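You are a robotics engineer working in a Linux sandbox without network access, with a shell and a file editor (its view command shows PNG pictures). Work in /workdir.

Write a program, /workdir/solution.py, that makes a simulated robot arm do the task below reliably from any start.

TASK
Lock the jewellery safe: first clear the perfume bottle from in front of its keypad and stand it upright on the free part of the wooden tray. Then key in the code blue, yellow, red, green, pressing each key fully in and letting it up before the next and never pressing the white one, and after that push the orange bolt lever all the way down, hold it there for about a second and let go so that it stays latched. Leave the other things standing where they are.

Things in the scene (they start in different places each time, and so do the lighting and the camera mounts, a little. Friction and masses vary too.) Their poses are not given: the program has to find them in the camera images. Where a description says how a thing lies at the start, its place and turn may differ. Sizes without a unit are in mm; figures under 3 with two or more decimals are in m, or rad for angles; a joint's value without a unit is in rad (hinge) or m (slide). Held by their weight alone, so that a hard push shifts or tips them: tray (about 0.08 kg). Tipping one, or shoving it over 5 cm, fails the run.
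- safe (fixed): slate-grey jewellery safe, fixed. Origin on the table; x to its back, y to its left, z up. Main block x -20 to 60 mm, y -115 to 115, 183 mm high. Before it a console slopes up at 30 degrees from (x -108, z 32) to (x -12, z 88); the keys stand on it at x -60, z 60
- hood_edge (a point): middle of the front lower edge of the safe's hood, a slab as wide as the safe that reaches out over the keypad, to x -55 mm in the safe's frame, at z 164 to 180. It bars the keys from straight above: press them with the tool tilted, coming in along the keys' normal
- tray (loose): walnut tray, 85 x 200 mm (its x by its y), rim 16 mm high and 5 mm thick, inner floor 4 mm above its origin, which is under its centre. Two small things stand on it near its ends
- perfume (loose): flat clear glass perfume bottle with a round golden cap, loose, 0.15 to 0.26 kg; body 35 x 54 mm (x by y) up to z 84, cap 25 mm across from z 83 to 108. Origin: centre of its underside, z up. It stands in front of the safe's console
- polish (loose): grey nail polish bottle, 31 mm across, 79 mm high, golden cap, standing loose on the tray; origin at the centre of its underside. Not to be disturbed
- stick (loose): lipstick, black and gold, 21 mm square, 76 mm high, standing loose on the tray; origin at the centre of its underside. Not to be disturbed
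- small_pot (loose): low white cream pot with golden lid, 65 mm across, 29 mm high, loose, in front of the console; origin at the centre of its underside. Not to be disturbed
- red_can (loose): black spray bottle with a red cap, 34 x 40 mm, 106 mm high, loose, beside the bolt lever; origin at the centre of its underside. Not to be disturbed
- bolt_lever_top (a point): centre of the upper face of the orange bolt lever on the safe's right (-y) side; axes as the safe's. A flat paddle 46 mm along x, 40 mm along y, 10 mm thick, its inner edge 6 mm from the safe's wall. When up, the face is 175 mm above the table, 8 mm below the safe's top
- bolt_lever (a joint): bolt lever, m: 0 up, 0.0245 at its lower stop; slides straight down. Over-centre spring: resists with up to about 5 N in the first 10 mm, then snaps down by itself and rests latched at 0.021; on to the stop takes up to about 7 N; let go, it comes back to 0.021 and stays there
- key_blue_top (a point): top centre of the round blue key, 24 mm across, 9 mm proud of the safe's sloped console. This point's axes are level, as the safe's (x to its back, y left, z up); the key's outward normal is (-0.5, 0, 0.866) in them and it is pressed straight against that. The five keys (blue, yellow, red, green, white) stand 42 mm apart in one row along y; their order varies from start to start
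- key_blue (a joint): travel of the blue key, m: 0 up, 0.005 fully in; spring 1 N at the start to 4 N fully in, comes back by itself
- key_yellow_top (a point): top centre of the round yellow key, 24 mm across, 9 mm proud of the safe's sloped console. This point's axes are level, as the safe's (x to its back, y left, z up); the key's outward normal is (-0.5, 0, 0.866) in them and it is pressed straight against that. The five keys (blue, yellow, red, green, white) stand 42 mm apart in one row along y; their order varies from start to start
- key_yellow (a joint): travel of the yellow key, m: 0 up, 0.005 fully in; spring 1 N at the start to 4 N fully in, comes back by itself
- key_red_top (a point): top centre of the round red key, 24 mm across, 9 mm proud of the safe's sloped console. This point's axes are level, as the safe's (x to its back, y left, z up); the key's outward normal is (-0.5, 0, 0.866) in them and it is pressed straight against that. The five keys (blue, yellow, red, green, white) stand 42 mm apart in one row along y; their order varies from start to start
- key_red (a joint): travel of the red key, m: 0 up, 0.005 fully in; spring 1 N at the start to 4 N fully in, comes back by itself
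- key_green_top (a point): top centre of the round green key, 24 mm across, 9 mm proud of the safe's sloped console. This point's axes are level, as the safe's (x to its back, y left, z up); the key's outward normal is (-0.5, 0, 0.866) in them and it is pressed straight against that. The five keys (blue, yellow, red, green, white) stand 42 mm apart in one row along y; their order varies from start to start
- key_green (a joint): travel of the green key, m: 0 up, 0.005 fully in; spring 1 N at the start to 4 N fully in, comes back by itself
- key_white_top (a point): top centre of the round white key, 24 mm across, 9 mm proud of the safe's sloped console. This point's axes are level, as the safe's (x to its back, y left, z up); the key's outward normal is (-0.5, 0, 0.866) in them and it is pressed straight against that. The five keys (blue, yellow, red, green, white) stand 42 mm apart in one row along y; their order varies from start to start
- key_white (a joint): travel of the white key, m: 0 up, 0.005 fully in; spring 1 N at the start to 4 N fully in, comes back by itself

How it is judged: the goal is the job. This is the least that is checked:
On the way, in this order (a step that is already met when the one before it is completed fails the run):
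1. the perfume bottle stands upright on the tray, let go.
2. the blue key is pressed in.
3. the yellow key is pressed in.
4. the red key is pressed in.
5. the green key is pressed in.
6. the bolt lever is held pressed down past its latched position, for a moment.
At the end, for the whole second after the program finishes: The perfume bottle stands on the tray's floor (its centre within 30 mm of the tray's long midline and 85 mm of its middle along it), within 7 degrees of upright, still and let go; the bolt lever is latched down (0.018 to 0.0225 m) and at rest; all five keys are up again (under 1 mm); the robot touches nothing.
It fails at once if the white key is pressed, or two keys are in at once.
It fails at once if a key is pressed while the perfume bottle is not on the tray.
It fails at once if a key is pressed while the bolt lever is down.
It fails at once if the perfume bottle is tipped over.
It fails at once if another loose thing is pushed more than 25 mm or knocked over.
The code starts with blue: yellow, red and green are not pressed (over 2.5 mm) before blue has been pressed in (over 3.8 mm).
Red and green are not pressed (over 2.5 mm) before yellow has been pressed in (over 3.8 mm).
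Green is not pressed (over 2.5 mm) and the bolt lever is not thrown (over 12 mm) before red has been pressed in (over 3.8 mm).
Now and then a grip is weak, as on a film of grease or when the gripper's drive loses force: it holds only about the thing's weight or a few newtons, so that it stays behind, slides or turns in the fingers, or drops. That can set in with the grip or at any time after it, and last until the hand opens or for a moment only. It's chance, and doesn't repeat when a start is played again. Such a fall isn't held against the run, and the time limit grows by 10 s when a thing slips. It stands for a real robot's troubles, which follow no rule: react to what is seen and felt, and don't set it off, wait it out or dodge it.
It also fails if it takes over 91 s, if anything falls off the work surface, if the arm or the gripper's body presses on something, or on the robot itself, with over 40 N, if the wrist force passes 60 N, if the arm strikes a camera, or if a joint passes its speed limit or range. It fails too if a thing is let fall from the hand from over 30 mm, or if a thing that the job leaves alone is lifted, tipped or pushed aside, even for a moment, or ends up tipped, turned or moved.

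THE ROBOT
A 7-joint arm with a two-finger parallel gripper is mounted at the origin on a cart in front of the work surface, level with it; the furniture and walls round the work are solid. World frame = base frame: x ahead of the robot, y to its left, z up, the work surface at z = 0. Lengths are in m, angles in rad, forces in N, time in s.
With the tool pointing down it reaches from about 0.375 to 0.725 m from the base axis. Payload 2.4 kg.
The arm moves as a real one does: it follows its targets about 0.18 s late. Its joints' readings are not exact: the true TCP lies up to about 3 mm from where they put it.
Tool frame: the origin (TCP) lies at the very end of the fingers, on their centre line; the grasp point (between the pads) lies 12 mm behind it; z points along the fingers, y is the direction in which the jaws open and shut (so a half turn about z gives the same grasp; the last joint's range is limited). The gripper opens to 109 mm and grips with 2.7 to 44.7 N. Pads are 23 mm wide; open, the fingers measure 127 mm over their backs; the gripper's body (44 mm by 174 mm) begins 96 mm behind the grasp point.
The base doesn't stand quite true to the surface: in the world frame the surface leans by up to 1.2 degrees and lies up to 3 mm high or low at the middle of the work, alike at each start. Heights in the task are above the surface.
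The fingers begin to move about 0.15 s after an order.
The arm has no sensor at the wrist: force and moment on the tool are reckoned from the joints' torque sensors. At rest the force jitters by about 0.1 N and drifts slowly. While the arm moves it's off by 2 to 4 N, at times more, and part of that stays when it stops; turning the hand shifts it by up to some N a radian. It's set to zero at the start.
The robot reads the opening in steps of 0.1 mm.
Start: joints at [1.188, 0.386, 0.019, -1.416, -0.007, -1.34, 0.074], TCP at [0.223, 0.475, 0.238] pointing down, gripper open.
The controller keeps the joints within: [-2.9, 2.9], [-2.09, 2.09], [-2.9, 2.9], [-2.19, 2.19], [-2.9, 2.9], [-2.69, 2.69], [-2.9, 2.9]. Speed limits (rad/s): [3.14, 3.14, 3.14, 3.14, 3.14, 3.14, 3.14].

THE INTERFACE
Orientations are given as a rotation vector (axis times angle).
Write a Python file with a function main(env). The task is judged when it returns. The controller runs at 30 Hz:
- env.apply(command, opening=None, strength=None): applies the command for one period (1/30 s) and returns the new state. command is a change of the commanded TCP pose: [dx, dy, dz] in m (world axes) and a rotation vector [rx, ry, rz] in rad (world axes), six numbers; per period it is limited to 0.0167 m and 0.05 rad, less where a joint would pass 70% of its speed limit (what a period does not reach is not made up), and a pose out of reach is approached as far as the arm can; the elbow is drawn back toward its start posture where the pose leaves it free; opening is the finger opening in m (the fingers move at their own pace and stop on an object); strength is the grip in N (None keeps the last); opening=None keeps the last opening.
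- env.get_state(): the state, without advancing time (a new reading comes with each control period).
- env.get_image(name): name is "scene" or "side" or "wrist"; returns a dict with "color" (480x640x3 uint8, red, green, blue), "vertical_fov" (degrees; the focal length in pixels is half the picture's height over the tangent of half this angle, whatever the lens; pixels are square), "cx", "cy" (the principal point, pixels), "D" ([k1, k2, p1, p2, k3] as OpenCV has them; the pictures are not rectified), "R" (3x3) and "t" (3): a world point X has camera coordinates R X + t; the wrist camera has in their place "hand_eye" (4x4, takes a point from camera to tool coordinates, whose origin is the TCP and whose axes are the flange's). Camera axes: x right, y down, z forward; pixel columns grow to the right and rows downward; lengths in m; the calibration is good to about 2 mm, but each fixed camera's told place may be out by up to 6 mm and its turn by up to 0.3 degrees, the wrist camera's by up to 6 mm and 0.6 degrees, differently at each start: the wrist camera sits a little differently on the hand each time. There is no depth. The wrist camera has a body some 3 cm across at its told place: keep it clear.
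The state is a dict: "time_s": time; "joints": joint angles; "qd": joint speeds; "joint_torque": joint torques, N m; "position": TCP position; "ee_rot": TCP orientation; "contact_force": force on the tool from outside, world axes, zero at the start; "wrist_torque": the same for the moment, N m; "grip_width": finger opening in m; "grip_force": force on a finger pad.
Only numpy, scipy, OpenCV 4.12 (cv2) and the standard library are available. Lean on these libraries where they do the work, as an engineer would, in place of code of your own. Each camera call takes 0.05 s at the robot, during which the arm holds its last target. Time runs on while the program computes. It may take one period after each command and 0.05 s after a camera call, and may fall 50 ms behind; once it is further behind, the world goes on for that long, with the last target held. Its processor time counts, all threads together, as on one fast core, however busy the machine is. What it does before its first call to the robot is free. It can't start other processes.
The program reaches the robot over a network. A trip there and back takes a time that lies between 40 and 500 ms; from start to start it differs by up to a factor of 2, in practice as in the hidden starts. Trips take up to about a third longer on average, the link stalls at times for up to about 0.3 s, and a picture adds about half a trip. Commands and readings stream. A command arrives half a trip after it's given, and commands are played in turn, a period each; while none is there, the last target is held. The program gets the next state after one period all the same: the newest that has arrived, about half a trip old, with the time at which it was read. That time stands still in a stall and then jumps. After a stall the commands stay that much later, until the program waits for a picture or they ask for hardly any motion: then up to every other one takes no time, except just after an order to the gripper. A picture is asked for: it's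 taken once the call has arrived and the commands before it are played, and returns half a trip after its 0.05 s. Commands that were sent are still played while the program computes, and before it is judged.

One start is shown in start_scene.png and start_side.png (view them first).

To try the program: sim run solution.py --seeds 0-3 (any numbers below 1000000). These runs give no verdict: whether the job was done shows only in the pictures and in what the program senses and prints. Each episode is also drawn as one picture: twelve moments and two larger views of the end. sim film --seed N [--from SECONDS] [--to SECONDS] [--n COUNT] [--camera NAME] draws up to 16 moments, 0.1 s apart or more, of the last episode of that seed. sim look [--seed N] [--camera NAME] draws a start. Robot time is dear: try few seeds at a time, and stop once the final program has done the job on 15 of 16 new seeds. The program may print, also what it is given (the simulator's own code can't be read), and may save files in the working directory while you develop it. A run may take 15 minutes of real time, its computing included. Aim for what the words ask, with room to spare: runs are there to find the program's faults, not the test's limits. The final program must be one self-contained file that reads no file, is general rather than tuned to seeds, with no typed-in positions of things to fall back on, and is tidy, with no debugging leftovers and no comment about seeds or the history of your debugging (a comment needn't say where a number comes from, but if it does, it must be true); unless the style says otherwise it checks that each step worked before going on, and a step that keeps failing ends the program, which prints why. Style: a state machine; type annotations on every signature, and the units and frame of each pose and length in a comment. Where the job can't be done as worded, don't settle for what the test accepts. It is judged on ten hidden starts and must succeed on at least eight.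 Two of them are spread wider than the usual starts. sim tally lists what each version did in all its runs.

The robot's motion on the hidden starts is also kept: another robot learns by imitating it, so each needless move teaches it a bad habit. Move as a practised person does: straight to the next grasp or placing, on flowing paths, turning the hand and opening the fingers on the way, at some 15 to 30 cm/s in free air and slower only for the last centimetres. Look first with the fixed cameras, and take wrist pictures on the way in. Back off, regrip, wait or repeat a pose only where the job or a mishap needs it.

View /workdir/start_scene.png

View /workdir/start_side.png

```bash
cd /workdir; ls -la; sim --help; sim run --help; sim look --help; sim film --help; nproc; python3 -V
```

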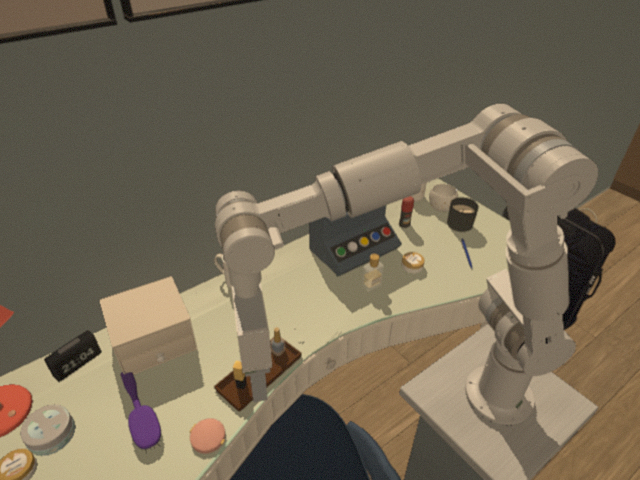

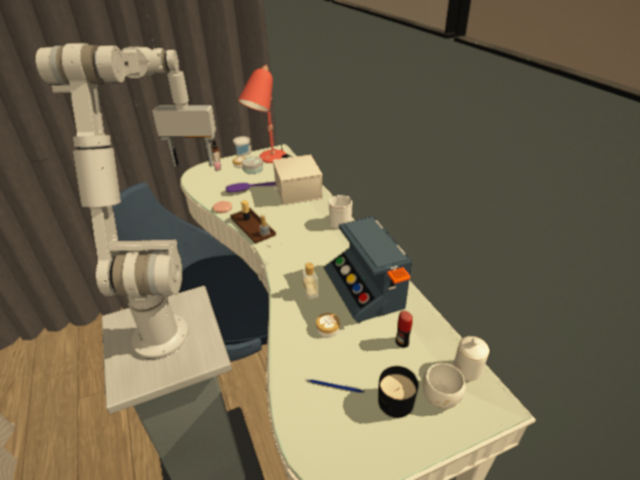

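```text
total 828
drwxr-xr-x  3 agent agent   4096 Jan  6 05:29 .
drwxr-xr-x 23 root  root    4096 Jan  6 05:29 ..
drwxr-xr-x  2 agent agent   4096 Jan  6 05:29 pics
-rw-r--r--  1 agent agent 505159 Jan  1  1970 start_scene.png
-rw-r--r--  1 agent agent 324695 Jan  1  1970 start_side.png
usage: sim [-h] {run,look,film,tally} ...

positional arguments:
  {run,look,film,tally}

options:
  -h, --help            show this help message and exit
usage: sim run [-h] [--seeds SEEDS] [--film] program

positional arguments:
  program

options:
  -h, --help     show this help message and exit
  --seeds SEEDS
  --film
usage: sim look [-h] [--seed SEED] [--camera CAMERA]

options:
  -h, --help       show this help message and exit
  --seed SEED
  --camera CAMERA
usage: sim film [-h] [--seed SEED] [--from START] [--to STOP] [--n N]
                [--camera CAMERA]

options:
  -h, --help       show this help message and exit
  --seed SEED
  --from START
  --to STOP
  --n N
  --camera CAMERA
4
Python 3.13.15
```

```bash
cd /workdir; for s in 0 1 2 3; do sim look --seed $s; done; sim look --seed 0 --camera wrist; ls pics; sim tally; python3 -c "import cv2,scipy;print(cv2.__version__,scipy.__version__)"; pip list 2>/dev/null
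```

```text
picture: /workdir/pics/look_1.png
picture: /workdir/pics/look_2.png
picture: /workdir/pics/look_3.png
picture: /workdir/pics/look_4.png
picture: /workdir/pics/look_5.png
look_1.png
look_2.png
look_3.png
look_4.png
look_5.png
no runs yet
4.12.0 1.16.1
```

View /workdir/pics/look_1.png

View /workdir/pics/look_2.png

View /workdir/pics/look_5.png

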